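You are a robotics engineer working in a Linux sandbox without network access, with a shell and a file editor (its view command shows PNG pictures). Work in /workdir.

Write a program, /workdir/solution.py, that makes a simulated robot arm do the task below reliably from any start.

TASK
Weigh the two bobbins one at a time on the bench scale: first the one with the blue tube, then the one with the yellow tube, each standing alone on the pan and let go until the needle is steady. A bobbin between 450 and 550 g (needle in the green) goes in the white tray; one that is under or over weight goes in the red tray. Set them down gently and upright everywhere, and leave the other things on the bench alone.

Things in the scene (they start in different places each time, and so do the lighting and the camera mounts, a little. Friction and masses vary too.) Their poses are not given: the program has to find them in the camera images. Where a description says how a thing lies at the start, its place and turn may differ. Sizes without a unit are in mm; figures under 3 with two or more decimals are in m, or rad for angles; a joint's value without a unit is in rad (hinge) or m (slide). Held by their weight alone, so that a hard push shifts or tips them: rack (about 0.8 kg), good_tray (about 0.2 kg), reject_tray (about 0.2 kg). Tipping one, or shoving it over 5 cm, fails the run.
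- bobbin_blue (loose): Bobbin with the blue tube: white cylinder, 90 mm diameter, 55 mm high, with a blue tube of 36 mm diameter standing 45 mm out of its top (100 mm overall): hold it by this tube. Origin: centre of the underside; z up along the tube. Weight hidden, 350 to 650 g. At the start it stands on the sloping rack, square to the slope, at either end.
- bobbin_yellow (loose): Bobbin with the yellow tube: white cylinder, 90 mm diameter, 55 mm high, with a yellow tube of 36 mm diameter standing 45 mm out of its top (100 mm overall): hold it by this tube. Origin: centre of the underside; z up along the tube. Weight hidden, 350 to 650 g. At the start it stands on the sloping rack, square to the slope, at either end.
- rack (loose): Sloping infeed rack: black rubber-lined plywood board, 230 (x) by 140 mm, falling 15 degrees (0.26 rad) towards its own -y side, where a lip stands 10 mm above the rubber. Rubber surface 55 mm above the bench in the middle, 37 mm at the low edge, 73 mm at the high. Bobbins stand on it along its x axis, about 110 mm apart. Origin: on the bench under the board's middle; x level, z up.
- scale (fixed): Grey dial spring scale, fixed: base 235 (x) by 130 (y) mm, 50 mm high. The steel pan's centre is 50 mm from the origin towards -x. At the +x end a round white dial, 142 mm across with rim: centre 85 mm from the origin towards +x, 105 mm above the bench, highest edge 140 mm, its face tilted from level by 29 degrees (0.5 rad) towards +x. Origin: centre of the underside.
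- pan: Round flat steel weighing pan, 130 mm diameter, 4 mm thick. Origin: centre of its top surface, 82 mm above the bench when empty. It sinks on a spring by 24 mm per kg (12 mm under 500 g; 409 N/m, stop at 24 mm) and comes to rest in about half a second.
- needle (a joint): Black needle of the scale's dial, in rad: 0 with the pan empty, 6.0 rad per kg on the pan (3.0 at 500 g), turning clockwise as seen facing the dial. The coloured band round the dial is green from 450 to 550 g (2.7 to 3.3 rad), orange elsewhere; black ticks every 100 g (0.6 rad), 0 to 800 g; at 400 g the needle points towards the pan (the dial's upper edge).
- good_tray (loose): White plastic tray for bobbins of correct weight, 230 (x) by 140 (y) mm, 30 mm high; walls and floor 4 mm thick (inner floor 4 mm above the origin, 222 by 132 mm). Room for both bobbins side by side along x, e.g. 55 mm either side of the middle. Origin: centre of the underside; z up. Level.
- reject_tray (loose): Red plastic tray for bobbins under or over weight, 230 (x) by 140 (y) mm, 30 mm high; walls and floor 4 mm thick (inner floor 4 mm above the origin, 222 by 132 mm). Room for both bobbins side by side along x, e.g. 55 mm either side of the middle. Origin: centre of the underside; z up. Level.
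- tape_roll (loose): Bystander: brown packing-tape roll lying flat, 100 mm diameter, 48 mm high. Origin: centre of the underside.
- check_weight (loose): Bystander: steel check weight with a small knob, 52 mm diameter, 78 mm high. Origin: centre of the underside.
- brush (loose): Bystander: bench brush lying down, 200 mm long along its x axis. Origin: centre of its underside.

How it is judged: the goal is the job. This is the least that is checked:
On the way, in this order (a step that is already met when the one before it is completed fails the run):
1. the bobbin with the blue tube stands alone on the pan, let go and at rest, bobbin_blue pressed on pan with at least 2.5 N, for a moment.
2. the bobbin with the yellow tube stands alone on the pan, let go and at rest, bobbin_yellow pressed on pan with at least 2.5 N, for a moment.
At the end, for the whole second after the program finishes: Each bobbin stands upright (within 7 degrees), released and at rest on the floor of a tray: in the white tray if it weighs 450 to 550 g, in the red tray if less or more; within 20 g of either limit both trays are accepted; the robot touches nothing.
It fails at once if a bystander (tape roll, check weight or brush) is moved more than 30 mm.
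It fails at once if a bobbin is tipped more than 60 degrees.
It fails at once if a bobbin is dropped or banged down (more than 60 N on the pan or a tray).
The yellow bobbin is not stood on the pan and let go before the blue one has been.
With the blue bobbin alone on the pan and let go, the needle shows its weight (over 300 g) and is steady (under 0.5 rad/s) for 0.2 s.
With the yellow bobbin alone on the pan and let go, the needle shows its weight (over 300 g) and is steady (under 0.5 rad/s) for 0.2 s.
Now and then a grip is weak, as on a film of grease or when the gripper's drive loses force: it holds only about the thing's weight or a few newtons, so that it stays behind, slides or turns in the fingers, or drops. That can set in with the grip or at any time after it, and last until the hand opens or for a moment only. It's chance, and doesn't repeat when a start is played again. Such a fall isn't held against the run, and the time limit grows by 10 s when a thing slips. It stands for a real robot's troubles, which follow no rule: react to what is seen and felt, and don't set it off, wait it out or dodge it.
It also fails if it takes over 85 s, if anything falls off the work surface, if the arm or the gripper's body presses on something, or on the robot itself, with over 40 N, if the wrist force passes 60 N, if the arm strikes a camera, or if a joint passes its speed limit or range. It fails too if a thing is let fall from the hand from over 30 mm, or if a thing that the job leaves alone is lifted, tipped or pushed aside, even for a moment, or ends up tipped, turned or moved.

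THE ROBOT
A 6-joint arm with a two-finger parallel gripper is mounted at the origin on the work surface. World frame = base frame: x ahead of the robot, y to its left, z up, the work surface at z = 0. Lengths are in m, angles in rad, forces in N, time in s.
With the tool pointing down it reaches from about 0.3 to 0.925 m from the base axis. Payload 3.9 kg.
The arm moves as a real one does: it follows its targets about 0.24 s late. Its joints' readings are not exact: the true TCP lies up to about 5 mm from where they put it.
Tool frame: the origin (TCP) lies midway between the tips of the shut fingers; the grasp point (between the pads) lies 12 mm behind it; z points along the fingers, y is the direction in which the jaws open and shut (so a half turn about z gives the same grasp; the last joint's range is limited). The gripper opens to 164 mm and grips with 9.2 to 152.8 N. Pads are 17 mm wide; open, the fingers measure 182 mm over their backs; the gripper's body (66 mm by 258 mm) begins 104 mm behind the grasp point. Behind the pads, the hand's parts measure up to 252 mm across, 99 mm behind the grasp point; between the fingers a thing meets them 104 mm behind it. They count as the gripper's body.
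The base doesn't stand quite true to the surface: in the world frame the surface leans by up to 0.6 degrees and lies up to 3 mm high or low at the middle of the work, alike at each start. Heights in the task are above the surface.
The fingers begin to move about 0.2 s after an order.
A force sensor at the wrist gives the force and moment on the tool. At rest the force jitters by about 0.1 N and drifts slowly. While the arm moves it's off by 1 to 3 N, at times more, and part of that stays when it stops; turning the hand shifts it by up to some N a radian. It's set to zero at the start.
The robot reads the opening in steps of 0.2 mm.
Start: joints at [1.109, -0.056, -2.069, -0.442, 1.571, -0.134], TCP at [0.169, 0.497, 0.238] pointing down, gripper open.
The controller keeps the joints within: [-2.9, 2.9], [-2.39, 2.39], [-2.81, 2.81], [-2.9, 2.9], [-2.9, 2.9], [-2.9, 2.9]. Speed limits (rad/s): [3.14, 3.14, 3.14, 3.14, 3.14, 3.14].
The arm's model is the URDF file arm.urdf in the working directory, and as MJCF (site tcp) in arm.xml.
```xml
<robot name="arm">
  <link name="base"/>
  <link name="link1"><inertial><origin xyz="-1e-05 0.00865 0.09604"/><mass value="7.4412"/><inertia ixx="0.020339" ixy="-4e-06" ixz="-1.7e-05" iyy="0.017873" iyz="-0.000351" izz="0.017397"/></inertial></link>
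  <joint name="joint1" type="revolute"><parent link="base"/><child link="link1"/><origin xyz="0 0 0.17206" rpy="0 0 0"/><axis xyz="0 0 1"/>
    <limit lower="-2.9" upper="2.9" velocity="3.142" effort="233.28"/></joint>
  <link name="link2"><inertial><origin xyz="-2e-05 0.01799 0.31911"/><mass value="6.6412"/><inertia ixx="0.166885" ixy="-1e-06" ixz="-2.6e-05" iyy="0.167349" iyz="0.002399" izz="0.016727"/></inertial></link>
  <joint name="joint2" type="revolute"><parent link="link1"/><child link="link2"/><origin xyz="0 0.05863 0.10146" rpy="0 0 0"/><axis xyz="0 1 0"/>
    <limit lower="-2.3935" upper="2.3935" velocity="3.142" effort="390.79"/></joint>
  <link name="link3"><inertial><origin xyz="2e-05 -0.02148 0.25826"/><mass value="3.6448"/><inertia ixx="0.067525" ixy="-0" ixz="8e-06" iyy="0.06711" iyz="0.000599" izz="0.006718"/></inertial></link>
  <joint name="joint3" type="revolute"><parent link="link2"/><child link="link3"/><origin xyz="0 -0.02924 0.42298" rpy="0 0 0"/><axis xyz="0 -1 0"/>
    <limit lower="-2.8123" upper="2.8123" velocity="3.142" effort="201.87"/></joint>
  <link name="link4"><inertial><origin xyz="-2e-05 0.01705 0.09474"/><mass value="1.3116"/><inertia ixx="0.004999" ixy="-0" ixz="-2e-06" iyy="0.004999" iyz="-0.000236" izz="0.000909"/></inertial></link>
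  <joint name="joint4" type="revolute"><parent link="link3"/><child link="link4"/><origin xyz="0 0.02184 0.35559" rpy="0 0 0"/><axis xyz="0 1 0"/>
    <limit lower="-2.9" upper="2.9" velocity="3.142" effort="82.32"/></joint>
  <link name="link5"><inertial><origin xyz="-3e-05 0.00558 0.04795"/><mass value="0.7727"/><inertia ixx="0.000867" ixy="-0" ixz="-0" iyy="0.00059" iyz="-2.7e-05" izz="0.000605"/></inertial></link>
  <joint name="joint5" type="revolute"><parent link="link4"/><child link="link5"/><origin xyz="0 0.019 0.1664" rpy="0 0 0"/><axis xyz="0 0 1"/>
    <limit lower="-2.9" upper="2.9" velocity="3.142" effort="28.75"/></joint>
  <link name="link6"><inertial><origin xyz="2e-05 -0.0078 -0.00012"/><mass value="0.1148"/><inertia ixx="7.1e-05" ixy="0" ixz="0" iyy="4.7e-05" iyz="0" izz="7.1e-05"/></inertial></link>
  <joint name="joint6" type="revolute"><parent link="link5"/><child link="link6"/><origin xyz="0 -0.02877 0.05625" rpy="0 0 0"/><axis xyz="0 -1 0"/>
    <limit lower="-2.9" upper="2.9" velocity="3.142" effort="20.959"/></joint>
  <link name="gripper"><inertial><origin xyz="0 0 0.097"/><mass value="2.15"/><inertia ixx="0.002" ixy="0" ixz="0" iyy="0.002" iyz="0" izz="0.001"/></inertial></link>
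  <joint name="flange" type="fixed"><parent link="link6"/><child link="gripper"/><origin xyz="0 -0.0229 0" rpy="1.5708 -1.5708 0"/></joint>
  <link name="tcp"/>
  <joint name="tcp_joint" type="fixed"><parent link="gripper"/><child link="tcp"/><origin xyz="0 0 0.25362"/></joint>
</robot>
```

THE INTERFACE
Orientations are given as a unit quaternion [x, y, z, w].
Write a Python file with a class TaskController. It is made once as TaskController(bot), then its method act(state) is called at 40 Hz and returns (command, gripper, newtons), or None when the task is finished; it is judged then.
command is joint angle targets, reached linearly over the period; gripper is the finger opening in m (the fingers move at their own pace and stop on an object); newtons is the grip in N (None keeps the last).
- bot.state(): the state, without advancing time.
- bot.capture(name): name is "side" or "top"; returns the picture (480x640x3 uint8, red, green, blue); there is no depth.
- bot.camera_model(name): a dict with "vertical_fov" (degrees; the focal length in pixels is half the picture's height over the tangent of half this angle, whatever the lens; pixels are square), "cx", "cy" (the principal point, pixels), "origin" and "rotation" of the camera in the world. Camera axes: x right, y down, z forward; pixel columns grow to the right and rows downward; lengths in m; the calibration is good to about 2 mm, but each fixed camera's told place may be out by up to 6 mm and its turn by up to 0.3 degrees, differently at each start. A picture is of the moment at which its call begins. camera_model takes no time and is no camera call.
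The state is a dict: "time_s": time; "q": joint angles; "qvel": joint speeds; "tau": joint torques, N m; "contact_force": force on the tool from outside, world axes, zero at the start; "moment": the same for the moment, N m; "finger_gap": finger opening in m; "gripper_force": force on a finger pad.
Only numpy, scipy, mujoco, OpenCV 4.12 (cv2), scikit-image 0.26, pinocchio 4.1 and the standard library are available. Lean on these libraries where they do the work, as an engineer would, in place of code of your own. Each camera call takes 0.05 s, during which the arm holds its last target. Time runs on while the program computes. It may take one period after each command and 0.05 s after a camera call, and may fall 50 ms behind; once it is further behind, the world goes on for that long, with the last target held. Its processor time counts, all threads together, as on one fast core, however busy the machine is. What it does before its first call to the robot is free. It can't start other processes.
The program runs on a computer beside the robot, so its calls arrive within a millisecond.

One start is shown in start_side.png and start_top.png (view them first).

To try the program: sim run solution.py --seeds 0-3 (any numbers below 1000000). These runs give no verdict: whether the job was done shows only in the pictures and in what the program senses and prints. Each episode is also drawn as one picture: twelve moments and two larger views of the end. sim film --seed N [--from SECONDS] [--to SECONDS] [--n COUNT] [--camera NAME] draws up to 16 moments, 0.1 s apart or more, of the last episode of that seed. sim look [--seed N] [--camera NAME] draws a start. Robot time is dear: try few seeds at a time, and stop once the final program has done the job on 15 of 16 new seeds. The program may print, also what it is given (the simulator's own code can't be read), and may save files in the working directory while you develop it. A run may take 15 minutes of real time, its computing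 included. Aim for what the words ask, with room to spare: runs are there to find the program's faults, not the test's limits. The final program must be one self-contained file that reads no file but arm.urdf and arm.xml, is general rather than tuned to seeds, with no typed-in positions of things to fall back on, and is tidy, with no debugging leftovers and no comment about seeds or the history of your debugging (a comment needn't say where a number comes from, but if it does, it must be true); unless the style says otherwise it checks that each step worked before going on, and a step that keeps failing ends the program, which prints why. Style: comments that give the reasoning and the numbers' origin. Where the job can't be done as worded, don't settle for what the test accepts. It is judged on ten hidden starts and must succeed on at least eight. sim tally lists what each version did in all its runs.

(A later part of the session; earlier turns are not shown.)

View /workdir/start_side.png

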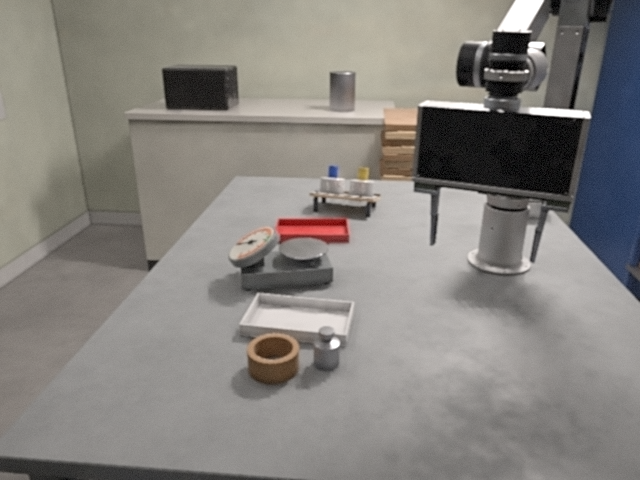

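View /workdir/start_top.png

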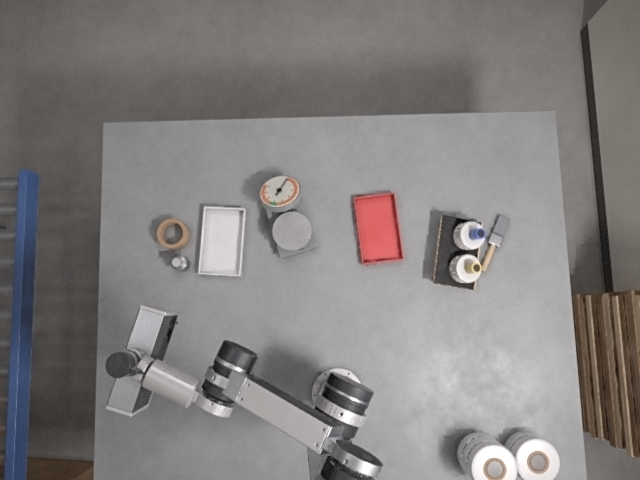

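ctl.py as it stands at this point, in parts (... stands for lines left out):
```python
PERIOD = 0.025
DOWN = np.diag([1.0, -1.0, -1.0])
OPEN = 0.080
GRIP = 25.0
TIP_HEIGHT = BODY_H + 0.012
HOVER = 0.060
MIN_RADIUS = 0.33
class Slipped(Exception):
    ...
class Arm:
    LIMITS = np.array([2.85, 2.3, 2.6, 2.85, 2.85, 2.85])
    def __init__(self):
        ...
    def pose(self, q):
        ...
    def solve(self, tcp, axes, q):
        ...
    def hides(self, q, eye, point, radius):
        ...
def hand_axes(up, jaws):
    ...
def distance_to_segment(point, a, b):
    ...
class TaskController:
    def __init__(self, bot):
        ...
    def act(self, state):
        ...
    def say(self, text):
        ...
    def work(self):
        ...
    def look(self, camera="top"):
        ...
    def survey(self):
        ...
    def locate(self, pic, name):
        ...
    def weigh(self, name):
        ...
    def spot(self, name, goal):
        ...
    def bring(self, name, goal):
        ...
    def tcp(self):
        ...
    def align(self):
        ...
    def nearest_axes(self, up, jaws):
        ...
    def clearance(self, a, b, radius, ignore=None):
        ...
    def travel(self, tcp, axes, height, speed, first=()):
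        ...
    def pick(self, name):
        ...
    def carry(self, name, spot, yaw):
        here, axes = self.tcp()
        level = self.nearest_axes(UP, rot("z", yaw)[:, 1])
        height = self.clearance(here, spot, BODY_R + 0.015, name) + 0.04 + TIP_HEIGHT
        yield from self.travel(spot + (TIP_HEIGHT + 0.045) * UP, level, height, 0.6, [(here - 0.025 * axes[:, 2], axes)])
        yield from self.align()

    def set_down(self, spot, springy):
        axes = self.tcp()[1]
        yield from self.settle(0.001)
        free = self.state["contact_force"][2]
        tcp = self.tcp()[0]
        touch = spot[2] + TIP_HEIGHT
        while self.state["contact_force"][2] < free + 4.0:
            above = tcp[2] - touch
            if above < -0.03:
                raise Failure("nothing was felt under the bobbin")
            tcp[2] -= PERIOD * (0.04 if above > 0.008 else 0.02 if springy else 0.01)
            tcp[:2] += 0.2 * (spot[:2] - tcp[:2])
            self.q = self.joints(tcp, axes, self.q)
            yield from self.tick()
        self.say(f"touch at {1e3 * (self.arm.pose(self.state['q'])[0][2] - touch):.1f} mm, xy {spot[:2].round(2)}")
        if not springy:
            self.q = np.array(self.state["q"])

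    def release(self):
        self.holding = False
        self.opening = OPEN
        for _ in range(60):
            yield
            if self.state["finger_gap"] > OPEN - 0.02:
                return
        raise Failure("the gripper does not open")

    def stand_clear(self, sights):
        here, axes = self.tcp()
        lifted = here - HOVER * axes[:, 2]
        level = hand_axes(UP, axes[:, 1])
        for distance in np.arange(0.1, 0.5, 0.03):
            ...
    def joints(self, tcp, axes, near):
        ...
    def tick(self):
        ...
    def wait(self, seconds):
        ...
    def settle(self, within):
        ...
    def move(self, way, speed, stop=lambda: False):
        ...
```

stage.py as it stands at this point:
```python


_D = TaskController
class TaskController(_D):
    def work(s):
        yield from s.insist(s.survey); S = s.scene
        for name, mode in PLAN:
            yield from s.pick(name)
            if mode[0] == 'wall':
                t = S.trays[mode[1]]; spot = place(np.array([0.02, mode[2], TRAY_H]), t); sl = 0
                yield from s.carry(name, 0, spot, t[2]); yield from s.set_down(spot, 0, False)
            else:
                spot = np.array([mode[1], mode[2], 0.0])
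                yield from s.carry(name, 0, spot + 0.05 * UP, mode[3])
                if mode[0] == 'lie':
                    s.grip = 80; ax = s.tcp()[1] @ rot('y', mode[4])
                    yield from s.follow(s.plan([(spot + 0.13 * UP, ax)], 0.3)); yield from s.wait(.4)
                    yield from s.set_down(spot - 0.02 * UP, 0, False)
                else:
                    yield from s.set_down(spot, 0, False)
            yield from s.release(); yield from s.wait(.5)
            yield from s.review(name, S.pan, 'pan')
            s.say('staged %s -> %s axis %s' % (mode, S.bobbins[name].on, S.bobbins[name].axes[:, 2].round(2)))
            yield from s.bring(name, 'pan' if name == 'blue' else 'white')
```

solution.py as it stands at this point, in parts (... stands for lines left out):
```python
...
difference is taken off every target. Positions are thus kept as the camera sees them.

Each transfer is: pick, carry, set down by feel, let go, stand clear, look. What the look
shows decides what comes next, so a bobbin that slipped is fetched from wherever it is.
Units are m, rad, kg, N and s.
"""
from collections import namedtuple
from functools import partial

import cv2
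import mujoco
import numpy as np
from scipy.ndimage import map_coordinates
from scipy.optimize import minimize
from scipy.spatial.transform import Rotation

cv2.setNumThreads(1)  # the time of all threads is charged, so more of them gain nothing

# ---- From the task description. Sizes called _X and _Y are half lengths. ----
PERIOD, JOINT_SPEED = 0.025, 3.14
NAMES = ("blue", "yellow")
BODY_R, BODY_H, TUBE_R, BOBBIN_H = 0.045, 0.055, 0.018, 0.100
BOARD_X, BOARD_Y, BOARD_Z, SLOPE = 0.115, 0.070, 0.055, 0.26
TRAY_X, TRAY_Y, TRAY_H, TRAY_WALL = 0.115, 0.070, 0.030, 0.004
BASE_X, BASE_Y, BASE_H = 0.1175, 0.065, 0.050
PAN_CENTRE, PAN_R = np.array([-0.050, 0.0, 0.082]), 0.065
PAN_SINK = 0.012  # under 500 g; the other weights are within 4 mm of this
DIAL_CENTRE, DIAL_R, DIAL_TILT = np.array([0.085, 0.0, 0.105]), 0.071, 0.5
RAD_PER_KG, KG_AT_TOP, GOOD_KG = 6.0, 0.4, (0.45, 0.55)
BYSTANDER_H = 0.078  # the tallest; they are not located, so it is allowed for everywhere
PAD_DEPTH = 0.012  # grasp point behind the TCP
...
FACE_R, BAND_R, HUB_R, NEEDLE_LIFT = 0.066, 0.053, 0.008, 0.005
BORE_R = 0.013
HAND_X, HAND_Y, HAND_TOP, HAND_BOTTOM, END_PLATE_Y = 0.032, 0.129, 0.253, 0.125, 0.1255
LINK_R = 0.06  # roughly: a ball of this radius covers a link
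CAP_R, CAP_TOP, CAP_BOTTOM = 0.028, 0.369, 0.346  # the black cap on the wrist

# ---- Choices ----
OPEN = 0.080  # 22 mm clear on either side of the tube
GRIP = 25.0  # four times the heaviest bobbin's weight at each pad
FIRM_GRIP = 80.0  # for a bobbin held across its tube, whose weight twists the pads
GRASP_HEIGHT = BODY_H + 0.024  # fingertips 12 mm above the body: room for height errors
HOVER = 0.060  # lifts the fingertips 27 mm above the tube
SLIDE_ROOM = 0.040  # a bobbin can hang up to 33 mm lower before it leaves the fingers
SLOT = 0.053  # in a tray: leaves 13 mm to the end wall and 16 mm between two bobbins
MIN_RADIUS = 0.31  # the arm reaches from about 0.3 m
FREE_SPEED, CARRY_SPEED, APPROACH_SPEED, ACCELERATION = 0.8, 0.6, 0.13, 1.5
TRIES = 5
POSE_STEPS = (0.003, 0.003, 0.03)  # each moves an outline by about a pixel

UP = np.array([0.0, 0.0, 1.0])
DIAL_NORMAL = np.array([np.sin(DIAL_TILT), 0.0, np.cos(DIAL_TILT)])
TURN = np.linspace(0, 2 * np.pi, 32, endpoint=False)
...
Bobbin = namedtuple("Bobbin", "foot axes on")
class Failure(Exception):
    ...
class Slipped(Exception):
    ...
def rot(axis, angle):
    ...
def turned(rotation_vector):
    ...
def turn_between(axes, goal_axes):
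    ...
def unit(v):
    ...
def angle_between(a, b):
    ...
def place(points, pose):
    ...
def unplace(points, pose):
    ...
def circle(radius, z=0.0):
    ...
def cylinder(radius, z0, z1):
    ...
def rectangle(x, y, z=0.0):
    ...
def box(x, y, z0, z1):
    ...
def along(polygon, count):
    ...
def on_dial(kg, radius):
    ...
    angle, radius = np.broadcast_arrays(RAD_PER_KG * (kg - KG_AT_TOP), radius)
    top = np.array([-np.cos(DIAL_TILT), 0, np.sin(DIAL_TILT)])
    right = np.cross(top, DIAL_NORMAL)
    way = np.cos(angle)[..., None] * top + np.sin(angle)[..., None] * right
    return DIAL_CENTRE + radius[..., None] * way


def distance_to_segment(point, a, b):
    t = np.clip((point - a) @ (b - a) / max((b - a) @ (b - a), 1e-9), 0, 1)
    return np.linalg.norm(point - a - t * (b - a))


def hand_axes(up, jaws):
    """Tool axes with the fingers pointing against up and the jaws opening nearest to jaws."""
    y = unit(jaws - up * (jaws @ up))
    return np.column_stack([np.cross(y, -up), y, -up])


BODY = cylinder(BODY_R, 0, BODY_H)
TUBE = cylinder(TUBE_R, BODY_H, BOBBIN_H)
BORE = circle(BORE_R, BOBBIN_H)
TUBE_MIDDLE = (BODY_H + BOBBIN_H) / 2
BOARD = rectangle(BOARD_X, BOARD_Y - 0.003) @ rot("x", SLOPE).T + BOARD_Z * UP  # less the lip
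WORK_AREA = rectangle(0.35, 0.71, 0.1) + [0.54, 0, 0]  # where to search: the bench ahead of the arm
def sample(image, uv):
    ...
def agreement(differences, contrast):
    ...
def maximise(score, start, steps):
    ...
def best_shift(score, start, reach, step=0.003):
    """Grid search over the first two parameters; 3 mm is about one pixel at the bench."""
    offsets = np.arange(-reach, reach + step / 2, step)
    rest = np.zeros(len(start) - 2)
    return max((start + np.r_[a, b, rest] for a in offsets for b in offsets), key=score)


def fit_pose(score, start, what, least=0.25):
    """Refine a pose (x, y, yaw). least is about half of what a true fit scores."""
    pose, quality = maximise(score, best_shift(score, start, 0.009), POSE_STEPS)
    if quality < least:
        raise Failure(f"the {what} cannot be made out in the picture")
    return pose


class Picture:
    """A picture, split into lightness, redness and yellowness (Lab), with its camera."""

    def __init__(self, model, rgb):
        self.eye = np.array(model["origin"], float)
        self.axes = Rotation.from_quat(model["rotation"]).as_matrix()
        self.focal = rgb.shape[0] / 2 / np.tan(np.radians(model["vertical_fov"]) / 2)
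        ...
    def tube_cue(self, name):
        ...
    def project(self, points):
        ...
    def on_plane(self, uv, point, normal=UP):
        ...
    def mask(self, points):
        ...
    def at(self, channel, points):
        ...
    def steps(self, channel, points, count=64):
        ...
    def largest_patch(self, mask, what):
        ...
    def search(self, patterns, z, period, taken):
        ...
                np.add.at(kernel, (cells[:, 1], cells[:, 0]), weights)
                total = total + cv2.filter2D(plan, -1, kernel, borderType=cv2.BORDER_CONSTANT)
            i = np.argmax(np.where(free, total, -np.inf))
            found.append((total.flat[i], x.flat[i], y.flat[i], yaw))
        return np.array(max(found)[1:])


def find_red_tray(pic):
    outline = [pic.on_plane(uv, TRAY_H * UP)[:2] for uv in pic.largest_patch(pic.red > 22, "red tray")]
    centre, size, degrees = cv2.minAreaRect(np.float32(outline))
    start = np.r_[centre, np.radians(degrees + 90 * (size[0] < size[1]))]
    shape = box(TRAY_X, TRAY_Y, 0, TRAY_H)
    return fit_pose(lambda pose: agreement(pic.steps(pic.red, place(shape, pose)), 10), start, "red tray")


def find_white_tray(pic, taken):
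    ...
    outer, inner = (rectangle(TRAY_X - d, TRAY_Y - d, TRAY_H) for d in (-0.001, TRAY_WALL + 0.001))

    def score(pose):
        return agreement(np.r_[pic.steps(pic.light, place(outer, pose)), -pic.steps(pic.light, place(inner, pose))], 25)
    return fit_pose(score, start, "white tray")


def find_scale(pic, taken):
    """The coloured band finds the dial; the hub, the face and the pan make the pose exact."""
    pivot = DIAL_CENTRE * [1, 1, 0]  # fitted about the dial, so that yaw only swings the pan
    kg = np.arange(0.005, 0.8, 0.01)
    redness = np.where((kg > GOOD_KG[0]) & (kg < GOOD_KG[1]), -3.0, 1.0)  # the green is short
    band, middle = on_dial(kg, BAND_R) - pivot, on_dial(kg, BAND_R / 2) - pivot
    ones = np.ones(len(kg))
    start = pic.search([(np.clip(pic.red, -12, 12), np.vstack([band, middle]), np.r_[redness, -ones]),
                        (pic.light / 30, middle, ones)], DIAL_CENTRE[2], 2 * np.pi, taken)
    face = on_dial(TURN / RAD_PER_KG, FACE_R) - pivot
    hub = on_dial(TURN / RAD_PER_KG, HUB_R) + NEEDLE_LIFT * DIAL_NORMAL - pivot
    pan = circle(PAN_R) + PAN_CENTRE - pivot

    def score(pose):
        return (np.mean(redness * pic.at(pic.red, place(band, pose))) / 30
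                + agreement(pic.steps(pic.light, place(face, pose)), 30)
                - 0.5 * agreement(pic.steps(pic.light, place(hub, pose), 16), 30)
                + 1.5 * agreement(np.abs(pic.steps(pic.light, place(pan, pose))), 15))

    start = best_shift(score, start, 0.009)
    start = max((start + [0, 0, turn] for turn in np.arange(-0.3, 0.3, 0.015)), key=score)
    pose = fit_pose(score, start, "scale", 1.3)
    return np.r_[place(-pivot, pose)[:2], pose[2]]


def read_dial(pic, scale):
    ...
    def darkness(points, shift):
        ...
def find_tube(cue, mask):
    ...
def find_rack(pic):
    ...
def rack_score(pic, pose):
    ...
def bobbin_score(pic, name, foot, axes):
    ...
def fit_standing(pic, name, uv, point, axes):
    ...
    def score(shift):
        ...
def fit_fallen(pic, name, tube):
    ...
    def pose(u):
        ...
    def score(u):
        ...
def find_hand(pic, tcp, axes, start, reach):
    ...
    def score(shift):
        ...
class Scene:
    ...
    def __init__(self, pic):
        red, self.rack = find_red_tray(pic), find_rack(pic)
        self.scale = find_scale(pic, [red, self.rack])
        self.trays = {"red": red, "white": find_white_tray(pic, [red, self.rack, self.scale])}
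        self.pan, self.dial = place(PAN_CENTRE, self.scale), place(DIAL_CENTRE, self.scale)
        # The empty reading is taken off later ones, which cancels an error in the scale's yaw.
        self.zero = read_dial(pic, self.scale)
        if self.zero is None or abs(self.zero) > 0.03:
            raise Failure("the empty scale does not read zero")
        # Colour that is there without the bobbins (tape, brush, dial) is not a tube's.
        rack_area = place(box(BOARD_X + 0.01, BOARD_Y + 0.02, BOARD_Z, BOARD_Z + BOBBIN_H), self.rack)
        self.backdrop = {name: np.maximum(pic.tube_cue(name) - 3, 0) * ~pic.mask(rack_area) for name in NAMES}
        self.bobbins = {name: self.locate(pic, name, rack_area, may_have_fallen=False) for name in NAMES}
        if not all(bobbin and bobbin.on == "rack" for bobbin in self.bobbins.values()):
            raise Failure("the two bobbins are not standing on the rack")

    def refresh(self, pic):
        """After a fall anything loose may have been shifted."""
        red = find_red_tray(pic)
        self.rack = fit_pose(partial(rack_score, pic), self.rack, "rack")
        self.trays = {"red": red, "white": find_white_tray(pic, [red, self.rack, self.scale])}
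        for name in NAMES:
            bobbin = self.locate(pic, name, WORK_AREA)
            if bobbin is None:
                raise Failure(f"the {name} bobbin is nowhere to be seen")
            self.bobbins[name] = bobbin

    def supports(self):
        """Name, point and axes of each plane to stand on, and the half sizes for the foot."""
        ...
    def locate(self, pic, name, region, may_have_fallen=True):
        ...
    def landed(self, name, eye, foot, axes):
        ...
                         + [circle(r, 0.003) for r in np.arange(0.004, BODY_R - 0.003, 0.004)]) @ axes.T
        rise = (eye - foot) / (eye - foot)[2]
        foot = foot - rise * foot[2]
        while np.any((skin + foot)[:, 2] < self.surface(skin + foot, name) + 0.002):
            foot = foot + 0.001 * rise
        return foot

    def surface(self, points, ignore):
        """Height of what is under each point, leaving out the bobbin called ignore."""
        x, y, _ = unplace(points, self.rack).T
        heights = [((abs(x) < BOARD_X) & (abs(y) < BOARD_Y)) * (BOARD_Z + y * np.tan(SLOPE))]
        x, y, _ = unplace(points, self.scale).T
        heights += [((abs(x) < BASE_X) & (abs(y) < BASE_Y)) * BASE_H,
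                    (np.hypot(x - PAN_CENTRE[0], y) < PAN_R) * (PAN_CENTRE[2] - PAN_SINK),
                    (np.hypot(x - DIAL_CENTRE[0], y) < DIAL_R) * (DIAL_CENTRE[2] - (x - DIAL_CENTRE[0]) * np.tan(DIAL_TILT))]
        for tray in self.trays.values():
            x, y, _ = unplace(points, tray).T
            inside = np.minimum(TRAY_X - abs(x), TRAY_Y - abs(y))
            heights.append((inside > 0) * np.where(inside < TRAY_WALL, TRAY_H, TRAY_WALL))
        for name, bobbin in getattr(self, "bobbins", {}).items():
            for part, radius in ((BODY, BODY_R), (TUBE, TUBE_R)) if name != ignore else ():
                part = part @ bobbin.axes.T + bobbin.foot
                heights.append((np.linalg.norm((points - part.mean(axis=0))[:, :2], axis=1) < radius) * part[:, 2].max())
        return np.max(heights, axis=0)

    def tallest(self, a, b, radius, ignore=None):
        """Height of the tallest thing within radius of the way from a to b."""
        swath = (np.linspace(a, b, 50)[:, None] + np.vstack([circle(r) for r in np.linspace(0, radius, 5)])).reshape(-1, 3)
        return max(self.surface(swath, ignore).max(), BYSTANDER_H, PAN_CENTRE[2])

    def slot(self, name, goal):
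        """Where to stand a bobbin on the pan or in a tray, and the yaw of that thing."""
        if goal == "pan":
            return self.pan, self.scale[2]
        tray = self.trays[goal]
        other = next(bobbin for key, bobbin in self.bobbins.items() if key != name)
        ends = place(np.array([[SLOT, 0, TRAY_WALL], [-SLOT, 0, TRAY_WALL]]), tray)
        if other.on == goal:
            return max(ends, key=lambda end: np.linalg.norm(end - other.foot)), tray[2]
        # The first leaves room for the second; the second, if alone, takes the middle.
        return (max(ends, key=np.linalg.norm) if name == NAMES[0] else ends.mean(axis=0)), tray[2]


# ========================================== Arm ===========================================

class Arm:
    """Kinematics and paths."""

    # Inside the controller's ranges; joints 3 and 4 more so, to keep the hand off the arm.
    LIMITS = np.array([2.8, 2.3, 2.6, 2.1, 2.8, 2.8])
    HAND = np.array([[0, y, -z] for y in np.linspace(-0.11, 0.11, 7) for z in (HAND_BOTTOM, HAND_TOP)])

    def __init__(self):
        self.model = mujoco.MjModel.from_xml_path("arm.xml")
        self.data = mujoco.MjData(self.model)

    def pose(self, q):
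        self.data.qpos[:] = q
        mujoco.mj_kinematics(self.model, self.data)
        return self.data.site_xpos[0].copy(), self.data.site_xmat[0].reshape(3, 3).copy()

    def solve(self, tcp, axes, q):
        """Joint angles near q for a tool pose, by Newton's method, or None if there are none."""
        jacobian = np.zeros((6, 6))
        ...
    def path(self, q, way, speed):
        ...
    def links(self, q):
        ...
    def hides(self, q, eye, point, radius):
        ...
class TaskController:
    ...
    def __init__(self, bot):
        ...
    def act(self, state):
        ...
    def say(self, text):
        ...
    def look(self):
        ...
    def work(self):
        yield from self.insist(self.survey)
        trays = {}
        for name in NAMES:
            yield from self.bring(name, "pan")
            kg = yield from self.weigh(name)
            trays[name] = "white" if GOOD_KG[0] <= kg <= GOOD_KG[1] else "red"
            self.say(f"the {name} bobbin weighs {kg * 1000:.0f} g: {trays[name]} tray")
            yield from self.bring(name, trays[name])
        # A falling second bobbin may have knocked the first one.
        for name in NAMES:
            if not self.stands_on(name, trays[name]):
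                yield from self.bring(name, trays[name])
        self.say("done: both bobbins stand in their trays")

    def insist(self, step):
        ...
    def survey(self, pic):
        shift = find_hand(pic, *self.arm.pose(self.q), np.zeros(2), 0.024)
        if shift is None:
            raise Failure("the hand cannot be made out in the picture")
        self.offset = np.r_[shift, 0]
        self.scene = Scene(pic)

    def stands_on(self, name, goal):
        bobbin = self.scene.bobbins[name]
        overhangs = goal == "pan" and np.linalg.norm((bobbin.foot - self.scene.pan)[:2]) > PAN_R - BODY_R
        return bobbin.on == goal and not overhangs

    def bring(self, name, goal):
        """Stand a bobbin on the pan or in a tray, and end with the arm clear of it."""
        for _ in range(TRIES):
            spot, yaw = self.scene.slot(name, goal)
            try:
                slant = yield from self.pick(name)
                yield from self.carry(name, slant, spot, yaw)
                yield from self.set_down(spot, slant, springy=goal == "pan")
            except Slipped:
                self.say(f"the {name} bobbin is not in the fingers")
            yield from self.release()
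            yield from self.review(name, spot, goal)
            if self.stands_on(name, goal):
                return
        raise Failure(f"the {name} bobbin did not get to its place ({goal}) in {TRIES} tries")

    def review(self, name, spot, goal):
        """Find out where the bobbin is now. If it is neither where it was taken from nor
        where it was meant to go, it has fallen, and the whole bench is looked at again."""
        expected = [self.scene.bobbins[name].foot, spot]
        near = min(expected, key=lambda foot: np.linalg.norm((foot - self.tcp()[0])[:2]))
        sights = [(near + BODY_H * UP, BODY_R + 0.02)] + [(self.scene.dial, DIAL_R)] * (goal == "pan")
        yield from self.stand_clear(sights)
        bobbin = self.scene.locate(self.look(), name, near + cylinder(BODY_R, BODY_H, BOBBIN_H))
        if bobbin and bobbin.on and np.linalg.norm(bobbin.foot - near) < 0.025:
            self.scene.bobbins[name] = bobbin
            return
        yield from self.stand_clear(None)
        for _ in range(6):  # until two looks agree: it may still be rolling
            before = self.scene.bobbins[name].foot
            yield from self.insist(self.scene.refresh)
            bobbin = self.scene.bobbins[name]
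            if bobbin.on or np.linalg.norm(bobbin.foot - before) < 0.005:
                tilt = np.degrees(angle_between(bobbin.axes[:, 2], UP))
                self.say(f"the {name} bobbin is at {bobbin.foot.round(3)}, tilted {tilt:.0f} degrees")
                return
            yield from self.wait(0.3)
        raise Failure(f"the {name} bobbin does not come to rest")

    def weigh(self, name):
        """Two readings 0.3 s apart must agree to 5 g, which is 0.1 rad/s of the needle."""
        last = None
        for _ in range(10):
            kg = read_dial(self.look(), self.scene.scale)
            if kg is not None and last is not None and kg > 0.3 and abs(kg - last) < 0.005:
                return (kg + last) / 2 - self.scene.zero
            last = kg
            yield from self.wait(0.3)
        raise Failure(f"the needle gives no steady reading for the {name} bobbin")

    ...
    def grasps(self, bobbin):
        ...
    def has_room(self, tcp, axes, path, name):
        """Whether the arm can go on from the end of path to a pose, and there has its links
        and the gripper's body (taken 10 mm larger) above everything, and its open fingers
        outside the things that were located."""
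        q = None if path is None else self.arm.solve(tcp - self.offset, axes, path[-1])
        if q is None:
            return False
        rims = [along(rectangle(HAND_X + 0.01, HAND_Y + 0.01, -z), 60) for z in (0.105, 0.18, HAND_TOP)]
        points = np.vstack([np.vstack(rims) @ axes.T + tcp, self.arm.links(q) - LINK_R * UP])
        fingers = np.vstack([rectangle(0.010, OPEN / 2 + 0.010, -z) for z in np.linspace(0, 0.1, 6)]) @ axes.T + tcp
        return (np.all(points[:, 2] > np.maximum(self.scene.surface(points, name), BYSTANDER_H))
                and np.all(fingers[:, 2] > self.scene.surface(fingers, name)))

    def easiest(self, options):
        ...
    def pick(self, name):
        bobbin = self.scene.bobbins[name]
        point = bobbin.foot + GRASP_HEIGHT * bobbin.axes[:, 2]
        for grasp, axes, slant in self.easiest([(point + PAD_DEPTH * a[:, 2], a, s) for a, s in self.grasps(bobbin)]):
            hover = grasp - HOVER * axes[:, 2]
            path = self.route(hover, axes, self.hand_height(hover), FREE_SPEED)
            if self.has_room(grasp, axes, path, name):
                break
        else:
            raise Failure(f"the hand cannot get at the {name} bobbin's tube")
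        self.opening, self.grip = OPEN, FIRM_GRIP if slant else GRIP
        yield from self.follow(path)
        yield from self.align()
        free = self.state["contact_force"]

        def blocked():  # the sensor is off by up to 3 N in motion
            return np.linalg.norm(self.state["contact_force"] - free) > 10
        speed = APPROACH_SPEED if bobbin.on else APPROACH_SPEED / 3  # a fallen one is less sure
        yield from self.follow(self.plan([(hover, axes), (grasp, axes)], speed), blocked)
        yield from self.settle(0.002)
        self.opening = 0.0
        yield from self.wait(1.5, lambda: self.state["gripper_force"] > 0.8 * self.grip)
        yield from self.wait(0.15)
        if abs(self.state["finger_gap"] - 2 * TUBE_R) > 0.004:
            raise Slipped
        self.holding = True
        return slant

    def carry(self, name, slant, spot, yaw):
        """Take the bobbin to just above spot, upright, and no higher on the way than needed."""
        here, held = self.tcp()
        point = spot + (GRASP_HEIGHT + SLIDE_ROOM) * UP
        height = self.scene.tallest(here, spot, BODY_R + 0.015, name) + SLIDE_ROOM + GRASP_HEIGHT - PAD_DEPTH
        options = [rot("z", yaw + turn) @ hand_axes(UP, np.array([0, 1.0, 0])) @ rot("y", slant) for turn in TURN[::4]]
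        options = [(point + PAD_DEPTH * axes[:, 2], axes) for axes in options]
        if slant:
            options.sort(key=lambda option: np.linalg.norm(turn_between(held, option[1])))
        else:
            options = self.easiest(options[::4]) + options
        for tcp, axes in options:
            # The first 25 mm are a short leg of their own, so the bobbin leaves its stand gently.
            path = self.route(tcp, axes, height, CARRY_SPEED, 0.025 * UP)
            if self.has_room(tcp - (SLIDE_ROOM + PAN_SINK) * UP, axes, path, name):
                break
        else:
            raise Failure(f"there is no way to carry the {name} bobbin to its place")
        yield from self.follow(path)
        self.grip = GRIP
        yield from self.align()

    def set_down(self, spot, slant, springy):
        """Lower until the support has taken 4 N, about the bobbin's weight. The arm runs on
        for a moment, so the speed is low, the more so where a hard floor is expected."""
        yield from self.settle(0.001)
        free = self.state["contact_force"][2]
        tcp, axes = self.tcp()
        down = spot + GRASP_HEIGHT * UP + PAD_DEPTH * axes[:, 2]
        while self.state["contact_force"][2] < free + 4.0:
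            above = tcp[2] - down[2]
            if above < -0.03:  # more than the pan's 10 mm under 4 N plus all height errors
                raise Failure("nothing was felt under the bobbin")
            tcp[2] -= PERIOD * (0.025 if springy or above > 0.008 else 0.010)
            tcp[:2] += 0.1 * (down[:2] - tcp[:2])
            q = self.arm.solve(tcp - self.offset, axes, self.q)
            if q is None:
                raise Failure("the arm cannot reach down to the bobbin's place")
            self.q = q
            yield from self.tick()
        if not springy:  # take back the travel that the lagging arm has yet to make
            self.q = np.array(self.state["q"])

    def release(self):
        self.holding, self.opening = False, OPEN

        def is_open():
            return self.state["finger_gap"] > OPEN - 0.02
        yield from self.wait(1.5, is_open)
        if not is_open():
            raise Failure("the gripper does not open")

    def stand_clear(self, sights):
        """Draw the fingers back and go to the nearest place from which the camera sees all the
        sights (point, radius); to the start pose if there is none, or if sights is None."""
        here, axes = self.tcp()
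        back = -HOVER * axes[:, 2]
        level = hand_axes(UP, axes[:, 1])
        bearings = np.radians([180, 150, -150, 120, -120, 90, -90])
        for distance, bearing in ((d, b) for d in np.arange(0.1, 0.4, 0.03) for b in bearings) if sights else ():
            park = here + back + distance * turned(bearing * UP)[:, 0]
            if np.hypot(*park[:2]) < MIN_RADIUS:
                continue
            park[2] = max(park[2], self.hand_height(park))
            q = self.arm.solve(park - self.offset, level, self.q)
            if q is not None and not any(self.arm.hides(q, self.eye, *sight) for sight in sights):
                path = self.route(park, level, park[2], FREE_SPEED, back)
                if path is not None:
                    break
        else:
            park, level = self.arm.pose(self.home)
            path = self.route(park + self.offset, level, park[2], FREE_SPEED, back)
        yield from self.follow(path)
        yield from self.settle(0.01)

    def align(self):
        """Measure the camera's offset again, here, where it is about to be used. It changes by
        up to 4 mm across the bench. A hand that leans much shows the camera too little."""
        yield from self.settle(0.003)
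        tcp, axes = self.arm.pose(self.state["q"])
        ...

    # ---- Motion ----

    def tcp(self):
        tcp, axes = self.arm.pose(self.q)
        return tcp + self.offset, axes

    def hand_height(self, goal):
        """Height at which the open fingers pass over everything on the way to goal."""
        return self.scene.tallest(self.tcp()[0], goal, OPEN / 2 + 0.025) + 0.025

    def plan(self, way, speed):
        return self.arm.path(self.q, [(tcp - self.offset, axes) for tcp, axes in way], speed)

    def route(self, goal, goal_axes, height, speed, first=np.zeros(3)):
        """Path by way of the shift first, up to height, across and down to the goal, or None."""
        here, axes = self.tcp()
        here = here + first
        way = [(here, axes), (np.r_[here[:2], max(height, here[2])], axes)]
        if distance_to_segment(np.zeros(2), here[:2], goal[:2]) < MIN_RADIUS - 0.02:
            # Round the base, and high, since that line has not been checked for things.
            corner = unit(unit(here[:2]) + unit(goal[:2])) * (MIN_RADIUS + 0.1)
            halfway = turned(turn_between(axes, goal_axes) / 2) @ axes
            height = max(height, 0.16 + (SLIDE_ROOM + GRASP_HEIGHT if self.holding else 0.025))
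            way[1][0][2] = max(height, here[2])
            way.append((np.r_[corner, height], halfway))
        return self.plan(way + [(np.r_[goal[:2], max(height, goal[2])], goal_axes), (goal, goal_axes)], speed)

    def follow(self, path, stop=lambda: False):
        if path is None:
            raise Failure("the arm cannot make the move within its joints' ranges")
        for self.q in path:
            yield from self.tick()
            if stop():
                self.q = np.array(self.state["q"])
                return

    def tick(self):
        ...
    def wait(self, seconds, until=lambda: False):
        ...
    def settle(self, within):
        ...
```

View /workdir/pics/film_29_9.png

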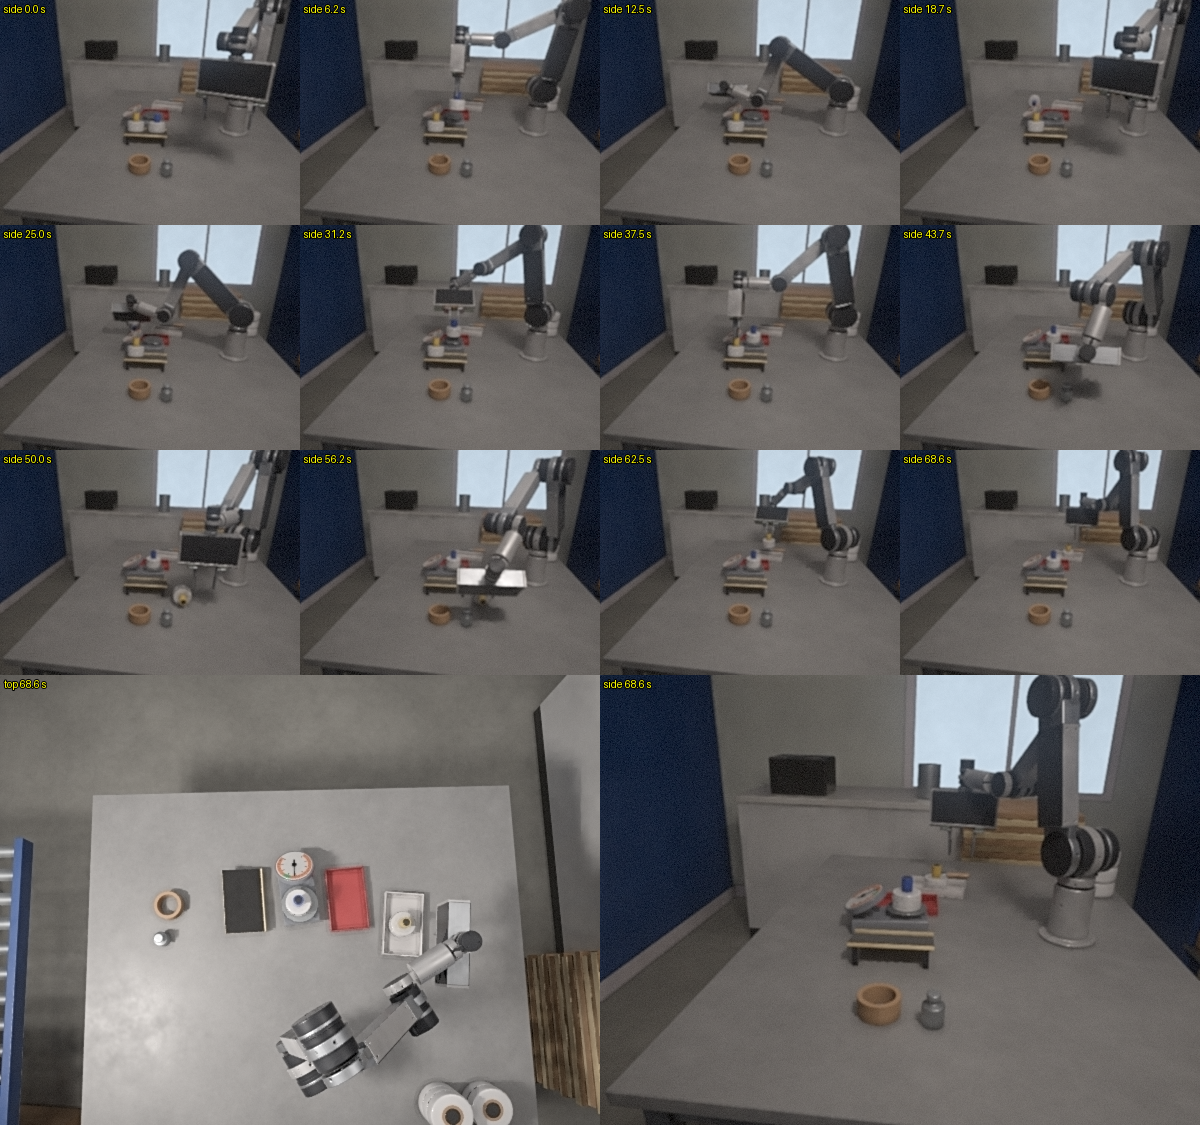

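```bash
cd /workdir; python - <<'E'
s=open('solution.py').read()
def rep(a,b):
    global s
    assert s.count(a)==1,(s.count(a),a); s=s.replace(a,b)
def block(a,b,new):
    global s
    i=s.index(a);j=s.index(b,i);s=s[:i]+new+s[j:]
rep("SLIDE_ROOM = 0.040","SLIDE_ROOM = 0.045")
block("def fit_pose","class Picture",'''def fit_pose(score, start, what, least=0.25, reach=0.009, turns=(0,)):
    """Refine a pose (x, y, yaw). least is about half of what a true fit scores."""
    start = max((best_shift(score, start + [0, 0, turn], reach) for turn in turns), key=score)
    pose, quality = maximise(score, start, POSE_STEPS)
    if quality < least:
        raise Failure(f"the {what} cannot be made out in the picture")
    return pose


''')
block("def find_red_tray","def find_scale",'''def red_tray_score(pic, pose):
    return agreement(pic.steps(pic.red, place(box(TRAY_X, TRAY_Y, 0, TRAY_H), pose)), 10)


def find_red_tray(pic):
    patch = pic.largest_patch(pic.red > 22, "red tray")
    centre, size, degrees = cv2.minAreaRect(np.float32([pic.on_plane(uv, TRAY_H * UP)[:2] for uv in patch]))
    start = np.r_[centre, np.radians(degrees + 90 * (size[0] < size[1]))]
    return fit_pose(partial(red_tray_score, pic), start, "red tray")


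def white_tray_score(pic, pose):
    """Its floor can be as grey as the bench, but its rim shows as a thin bright line."""
    outer, inner = (pic.steps(pic.light, place(rectangle(TRAY_X - d, TRAY_Y - d, TRAY_H), pose))
                    for d in (-0.001, TRAY_WALL + 0.001))
    return agreement(np.r_[outer, -inner], 25)


def find_white_tray(pic, taken):
    lines = cv2.morphologyEx(pic.light, cv2.MORPH_TOPHAT, np.ones((5, 5), np.uint8))
    lines = cv2.GaussianBlur(np.minimum(lines, 30), (0, 0), 1)
    rim = along(rectangle(TRAY_X - TRAY_WALL / 2, TRAY_Y - TRAY_WALL / 2), 120)
    pattern = lines, np.vstack([rim, rim / 2]), np.repeat([1.0, -1.0], 120)  # a rim, and no lines within
    return fit_pose(partial(white_tray_score, pic), pic.search([pattern], TRAY_H, np.pi, taken), "white tray")


''')
block("    def refresh","        for name in NAMES:\n            bobbin = self.locate(pic, name, WORK",'''    def refresh(self, pic):
        """A falling bobbin may have shifted the trays, the rack or the other bobbin."""
        def refit(score, pose, what):
            return fit_pose(partial(score, pic), pose, what, reach=0.021, turns=(0, -0.1, 0.1))
        self.rack = refit(rack_score, self.rack, "rack")
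        self.trays = {"red": refit(red_tray_score, self.trays["red"], "red tray"),
                      "white": refit(white_tray_score, self.trays["white"], "white tray")}
''')
rep('''        self.bobbins = {name: self.locate(pic, name, rack_area, may_have_fallen=False) for name in NAMES}
        if not all(bobbin and bobbin.on == "rack" for bobbin in self.bobbins.values()):
            raise Failure("the two bobbins are not standing on the rack")
''','''        self.bobbins = {}
        for name in NAMES:
            bobbin = self.locate(pic, name, rack_area, may_have_fallen=False)
            if bobbin is None or bobbin.on != "rack":
                raise Failure(f"the {name} bobbin is not to be seen standing on the rack")
            self.bobbins[name] = bobbin
''')
block("    def surface","# ====",'''    def surface(self, points, ignore):
        """Height of what is under each point, leaving out the bobbin called ignore."""
        x, y, _ = unplace(points, self.rack).T
        heights = [((abs(x) < BOARD_X) & (abs(y) < BOARD_Y)) * (BOARD_Z + y * np.tan(SLOPE))]
        x, y, _ = unplace(points, self.scale).T
        face = DIAL_CENTRE[2] - (x - DIAL_CENTRE[0]) * np.tan(DIAL_TILT)
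        heights += [((abs(x) < BASE_X) & (abs(y) < BASE_Y)) * BASE_H,
                    (np.hypot(x - PAN_CENTRE[0], y) < PAN_R) * (PAN_CENTRE[2] - PAN_SINK),
                    (np.hypot(x - DIAL_CENTRE[0], y) < DIAL_R) * face]
        for tray in self.trays.values():
            x, y, _ = unplace(points, tray).T
            inside = np.minimum(TRAY_X - abs(x), TRAY_Y - abs(y))
            heights.append((inside > 0) * np.where(inside < TRAY_WALL, TRAY_H, TRAY_WALL))
        for bobbin in (self.bobbins[name] for name in self.bobbins if name != ignore):
            for part in (BODY @ bobbin.axes.T + bobbin.foot, TUBE @ bobbin.axes.T + bobbin.foot):
                radius = np.linalg.norm((part - part.mean(axis=0))[:, :2], axis=1).max()
                under = np.linalg.norm((points - part.mean(axis=0))[:, :2], axis=1) < radius
                heights.append(under * part[:, 2].max())
        return np.max(heights, axis=0)

    def tallest(self, way, radius, ignore=None):
        """Height of the tallest thing within radius of a way through the given points."""
        line = np.vstack([np.linspace(a, b, 50) for a, b in zip(way, way[1:])])
        disc = np.vstack([circle(r) for r in np.linspace(0, radius, 5)])
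        return max(self.surface((line[:, None] + disc).reshape(-1, 3), ignore).max(), BYSTANDER_H, PAN_CENTRE[2])

    def slot(self, name, goal):
        """Where to stand a bobbin on the pan or in a tray, and the yaw of that thing."""
        if goal == "pan":
            return self.pan, self.scale[2]
        tray = self.trays[goal]
        x, y, _ = unplace(self.bobbins[OTHER[name]].foot, tray)
        if abs(x) < TRAY_X + BODY_R / 2 and abs(y) < TRAY_Y + BODY_R / 2:  # the other one is there
            along_tray = -np.copysign(SLOT, x)
        elif name == NAMES[0]:  # the far end, leaving the near one for the second
            along_tray = np.copysign(SLOT, np.cos(tray[2]))
        else:
            along_tray = 0.0
        return place(np.array([along_tray, 0, TRAY_WALL]), tray), tray[2]

    def is_placed(self, name, goal):
        """Whether a bobbin stands wholly on the pan, or in a tray with room for one yet to come."""
        bobbin = self.bobbins[name]
        if bobbin.on != goal:
            return False
        if goal == "pan":
            return np.linalg.norm((bobbin.foot - self.pan)[:2]) < PAN_R - BODY_R
        room = abs(unplace(bobbin.foot, self.trays[goal])[0]) + SLOT - 2 * BODY_R
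        return room > 0.008 or self.bobbins[OTHER[name]].on in self.trays


''')
rep('NAMES = ("blue", "yellow")\n','NAMES, OTHER = ("blue", "yellow"), {"blue": "yellow", "yellow": "blue"}\n')
block("    def stands_on","    def weigh",'''    def bring(self, name, goal):
        """Stand a bobbin on the pan or in a tray, and end with the arm clear of it."""
        for _ in range(TRIES):
            spot, yaw = self.scene.slot(name, goal)
            try:
                slant = yield from self.pick(name)
                yield from self.carry(name, slant, spot, yaw)
                yield from self.set_down(spot, springy=goal == "pan")
            except Slipped:
                self.say(f"the {name} bobbin is not in the fingers")
            yield from self.release()
            yield from self.review(name, spot, goal)
            if self.scene.is_placed(name, goal):
                return
        raise Failure(f"the {name} bobbin did not get to its place ({goal}) in {TRIES} tries")

    def review(self, name, spot, goal):
        """Find out where the bobbin is now. It should stand at the nearer end of its way, and
        a neighbour should be as it was. If not, the whole bench is looked at again."""
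        bobbins = self.scene.bobbins
        near = min(bobbins[name].foot, spot, key=lambda foot: np.linalg.norm((foot - self.tcp()[0])[:2]))
        expected = {name: near}
        if np.linalg.norm((bobbins[OTHER[name]].foot - near)[:2]) < 3 * BODY_R:
            expected[OTHER[name]] = bobbins[OTHER[name]].foot
        sights = [(foot + BODY_H * UP, BODY_R + 0.02) for foot in expected.values()]
        yield from self.stand_clear(sights + [(self.scene.dial, DIAL_R)] * (goal == "pan"))
        pic = self.look()
        seen = {key: self.scene.locate(pic, key, foot + cylinder(BODY_R, BODY_H, BOBBIN_H))
                for key, foot in expected.items()}
        if all(b and b.on and np.linalg.norm(b.foot - expected[key]) < 0.025 for key, b in seen.items()):
            bobbins.update(seen)
            return
        yield from self.stand_clear([])
        for _ in range(6):  # until it stands or two looks agree: it may still be rolling
            before = bobbins[name].foot
            yield from self.insist(self.scene.refresh)
            foot, axes, on = bobbins[name]
            if on or np.linalg.norm(foot - before) < 0.005:
                tilt = np.degrees(angle_between(axes[:, 2], UP))
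                self.say(f"the {name} bobbin is at {foot.round(3)}, tilted {tilt:.0f} degrees")
                return
            yield from self.wait(0.3)
        raise Failure(f"the {name} bobbin does not come to rest")

''')
rep("if not self.stands_on(name, trays[name]):","if not self.scene.is_placed(name, trays[name]):")
rep('''        self.say("done: both''','''        if not all(self.scene.is_placed(name, trays[name]) for name in NAMES):
            raise Failure("the bobbins knock each other out of their places")
        self.say("done: both''')
block("    def set_down","    def release",'''    def set_down(self, spot, springy):
        """Lower until the support has taken 4 N, about the bobbin's weight. The arm runs on
        for a moment, so the speed is low, the more so where a hard floor is expected."""
        yield from self.settle(0.001)
        free = self.state["contact_force"][2]
        down = spot + GRASP_HEIGHT * UP + PAD_DEPTH * self.tcp()[1][:, 2]
        while True:
            tcp, axes = self.tcp()
            while self.state["contact_force"][2] < free + 4.0:
                above = tcp[2] - down[2]
                if above < -0.03:  # more than the pan's 10 mm under 4 N plus all height errors
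                    raise Failure("nothing was felt under the bobbin")
                tcp[2] -= PERIOD * (0.025 if springy or above > 0.008 else 0.010)
                tcp[:2] += 0.1 * (down[:2] - tcp[:2])  # ease in the newly measured offset
                q = self.arm.solve(tcp - self.offset, axes, self.q)
                if q is None:
                    raise Failure("the arm cannot reach down to the bobbin's place")
                self.q = q
                yield from self.tick()
            # Take back the travel that the lagging arm has yet to make. A moment's slide also
            # feels like a touch, so the load must still be off once the arm has stopped.
            self.q = np.array(self.state["q"])
            yield from self.wait(0.25)
            if self.state["contact_force"][2] > free + 2.5:
                return

''')
block("    def stand_clear","    def align",'''    def stand_clear(self, sights):
        """Draw the fingers back and go to the nearest place from which the camera sees all the
        sights (point, radius); to the start pose if there is none, or there are no sights."""
        here, axes = self.tcp()
        back = -HOVER * axes[:, 2]
        level = hand_axes(UP, axes[:, 1])
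        distances = np.arange(0.1, 0.4, 0.03) if sights else []
        for distance, bearing in product(distances, np.radians([180, 150, -150, 120, -120, 90, -90])):
            park = here + back + distance * rot("z", bearing)[:, 0]
            q = self.arm.solve(park - self.offset, level, self.q) if np.hypot(*park[:2]) > MIN_RADIUS else None
            if q is None or any(self.arm.hides(q, self.eye, *sight) for sight in sights):
                continue
            park[2] = max(park[2], self.hand_height(park))
            path = self.route(park, level, park[2], FREE_SPEED, back)
            if path is not None and not any(self.arm.hides(path[-1], self.eye, *sight) for sight in sights):
                break
        else:
            park, level = self.arm.pose(self.home)
            path = self.route(park + self.offset, level, self.hand_height(park), FREE_SPEED, back)
        yield from self.follow(path)
        yield from self.settle(0.01)

''')
block("    def hand_height","    def plan",'''    def hand_height(self, goal):
        """Height at which the open fingers pass 25 mm over everything on the way to goal."""
        return self.scene.tallest(ground_track(self.tcp()[0], goal), OPEN / 2 + 0.025) + 0.025

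''')
block("    def route","    def follow",'''    def route(self, goal, goal_axes, height, speed, first=np.zeros(3)):
        """Path by way of the shift first, up to height, across and down to the goal, or None."""
        here, axes = self.tcp()
        track = ground_track(here + first, goal)
        turns = np.linspace(0, 1, len(track))[:, None] * turn_between(axes, goal_axes)
        across = [(np.r_[point[:2], max(height, point[2])], turned(turn) @ axes) for point, turn in zip(track, turns)]
        return self.plan([(track[0], axes), *across, (goal, goal_axes)], speed)

''')
rep("self.scene.tallest(here, spot, BODY_R + 0.015, name) + SLIDE_ROOM + GRASP_HEIGHT - PAD_DEPTH","self.scene.tallest(ground_track(here, spot), BODY_R + 0.015, name)\n        height += SLIDE_ROOM + GRASP_HEIGHT - PAD_DEPTH")
block("def distance_to_segment","def hand_axes",'''def ground_track(a, b):
    """The way from a to b: straight, or by a corner if that line runs too near the base."""
    if np.linalg.norm(np.linspace(a, b)[:, :2], axis=1).min() > MIN_RADIUS - 0.02:
        return [a, b]
    return [a, np.r_[unit(unit(a[:2]) + unit(b[:2])) * (MIN_RADIUS + 0.1), (a[2] + b[2]) / 2], b]


''')
rep("from functools import partial\n","from functools import partial\nfrom itertools import product\n")
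rep('''        options = [rot("z", yaw + turn) @ hand_axes(UP, np.array([0, 1.0, 0])) @ rot("y", slant) for turn in TURN[::4]]
''','''        # Being round, the bobbin may be set down at any yaw. A slanted hand takes the one nearest
        # to how it is held; an upright one first tries its jaws across the scale or the tray.
        options = [hand_axes(UP, rot("z", yaw + turn)[:, 1]) @ rot("y", slant) for turn in TURN[::4]]
''')
rep('''        for grasp, axes, slant in self.easiest([(point + PAD_DEPTH * a[:, 2], a, s) for a, s in self.grasps(bobbin)]):
''','''        options = [(point + PAD_DEPTH * axes[:, 2], axes, slant) for axes, slant in self.grasps(bobbin)]
        for grasp, axes, slant in self.easiest(options):
''')
rep('''        bobbin = self.scene.bobbins[name]
        point =''','''        """Grip a bobbin by its tube and return the slant of the grasp."""
        bobbin = self.scene.bobbins[name]
        point =''')
rep("(0.105, 0.18, HAND_TOP)]","(0.105, 0.18, HAND_TOP)]  # 3 levels")
s=s.replace("  # 3 levels","")
open('solution.py','w').write(s)
t=open('stage.py').read().replace("set_down(spot, 0, False)","set_down(spot, False)").replace("UP, 0, False)","UP, False)")
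t=t.replace("            else:\n                spot = np.array([mode[1]","""            elif mode[0] == 'early':
                t = S.trays[mode[1]]; spot = place(np.array([0.0, 0, TRAY_WALL]), t)
                yield from s.carry(name, 0, spot, t[2]); yield from s.set_down(spot - 0.03 * UP, False)
            else:
                spot = np.array([mode[1]""").replace("'pan' if name == 'blue' else 'white'","GOAL")
open('stage.py','w').write(t)
E
awk 'length>120{print FILENAME": "FNR}' solution.py; python -m pyflakes solution.py 2>/dev/null
python - <<'E'
from solution import *
ax=turned([1.2,.9,0]);b=Bobbin(np.zeros(3),ax,None)
for A,sl in TaskController.grasps(None,b):
    G=hand_axes(UP,rot('z',.4)[:,1])@rot('y',sl); print((G@A.T@ax[:,2]).round(3),round(np.degrees(sl)),round(np.degrees(angle_between(-A[:,2],UP))))
E
(cat solution.py dbg.py stage.py; echo "GOAL='red';PLAN=[('blue',('early','red')),('yellow',('wall','red',0.05))]") > dev.py; sim run dev.py --seeds 10
```

```text
[ 0. -0.  1.] 41 45
[-0.  0.  1.] -41 45
[ 0. -0.  1.] 56 30
[-0.  0.  1.] -56 30
[ 0. -0.  1.] 26 60
[-0.  0.  1.] -26 60
[ 0. -0.  1.] 71 15
[-0.  0.  1.] -71 15
seed 10: ran (29.9 s, 3.0 s of it while the program computed)
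  peaks (forces smoothed over 0.04 s; joint_speed as a share of its limit): {'wrist_N': 9.77, 'joint_speed': 0.56}
  printed:
    tag ce213
     15.7 s  the blue bobbin is at [ 0.483 -0.406  0.004], tilted 0 degrees
     15.7 s     held 5.4 s gap 35.6-35.6 force 25-25 at [ 0.486 -0.406  0.075]; on red, off [  35. -220.]
     15.7 s  staged ('early', 'red') -> red axis [0. 0. 1.]
     28.2 s     held 4.7 s gap 35.6-35.6 force 25-25 at [ 0.539 -0.4    0.071]; on red, off [ 1. -2.]
     28.2 s  stopped: the hand cannot get at the yellow bobbin's tube
seed 10 drawn, picture: /workdir/pics/film_30_10.png
1 run
```

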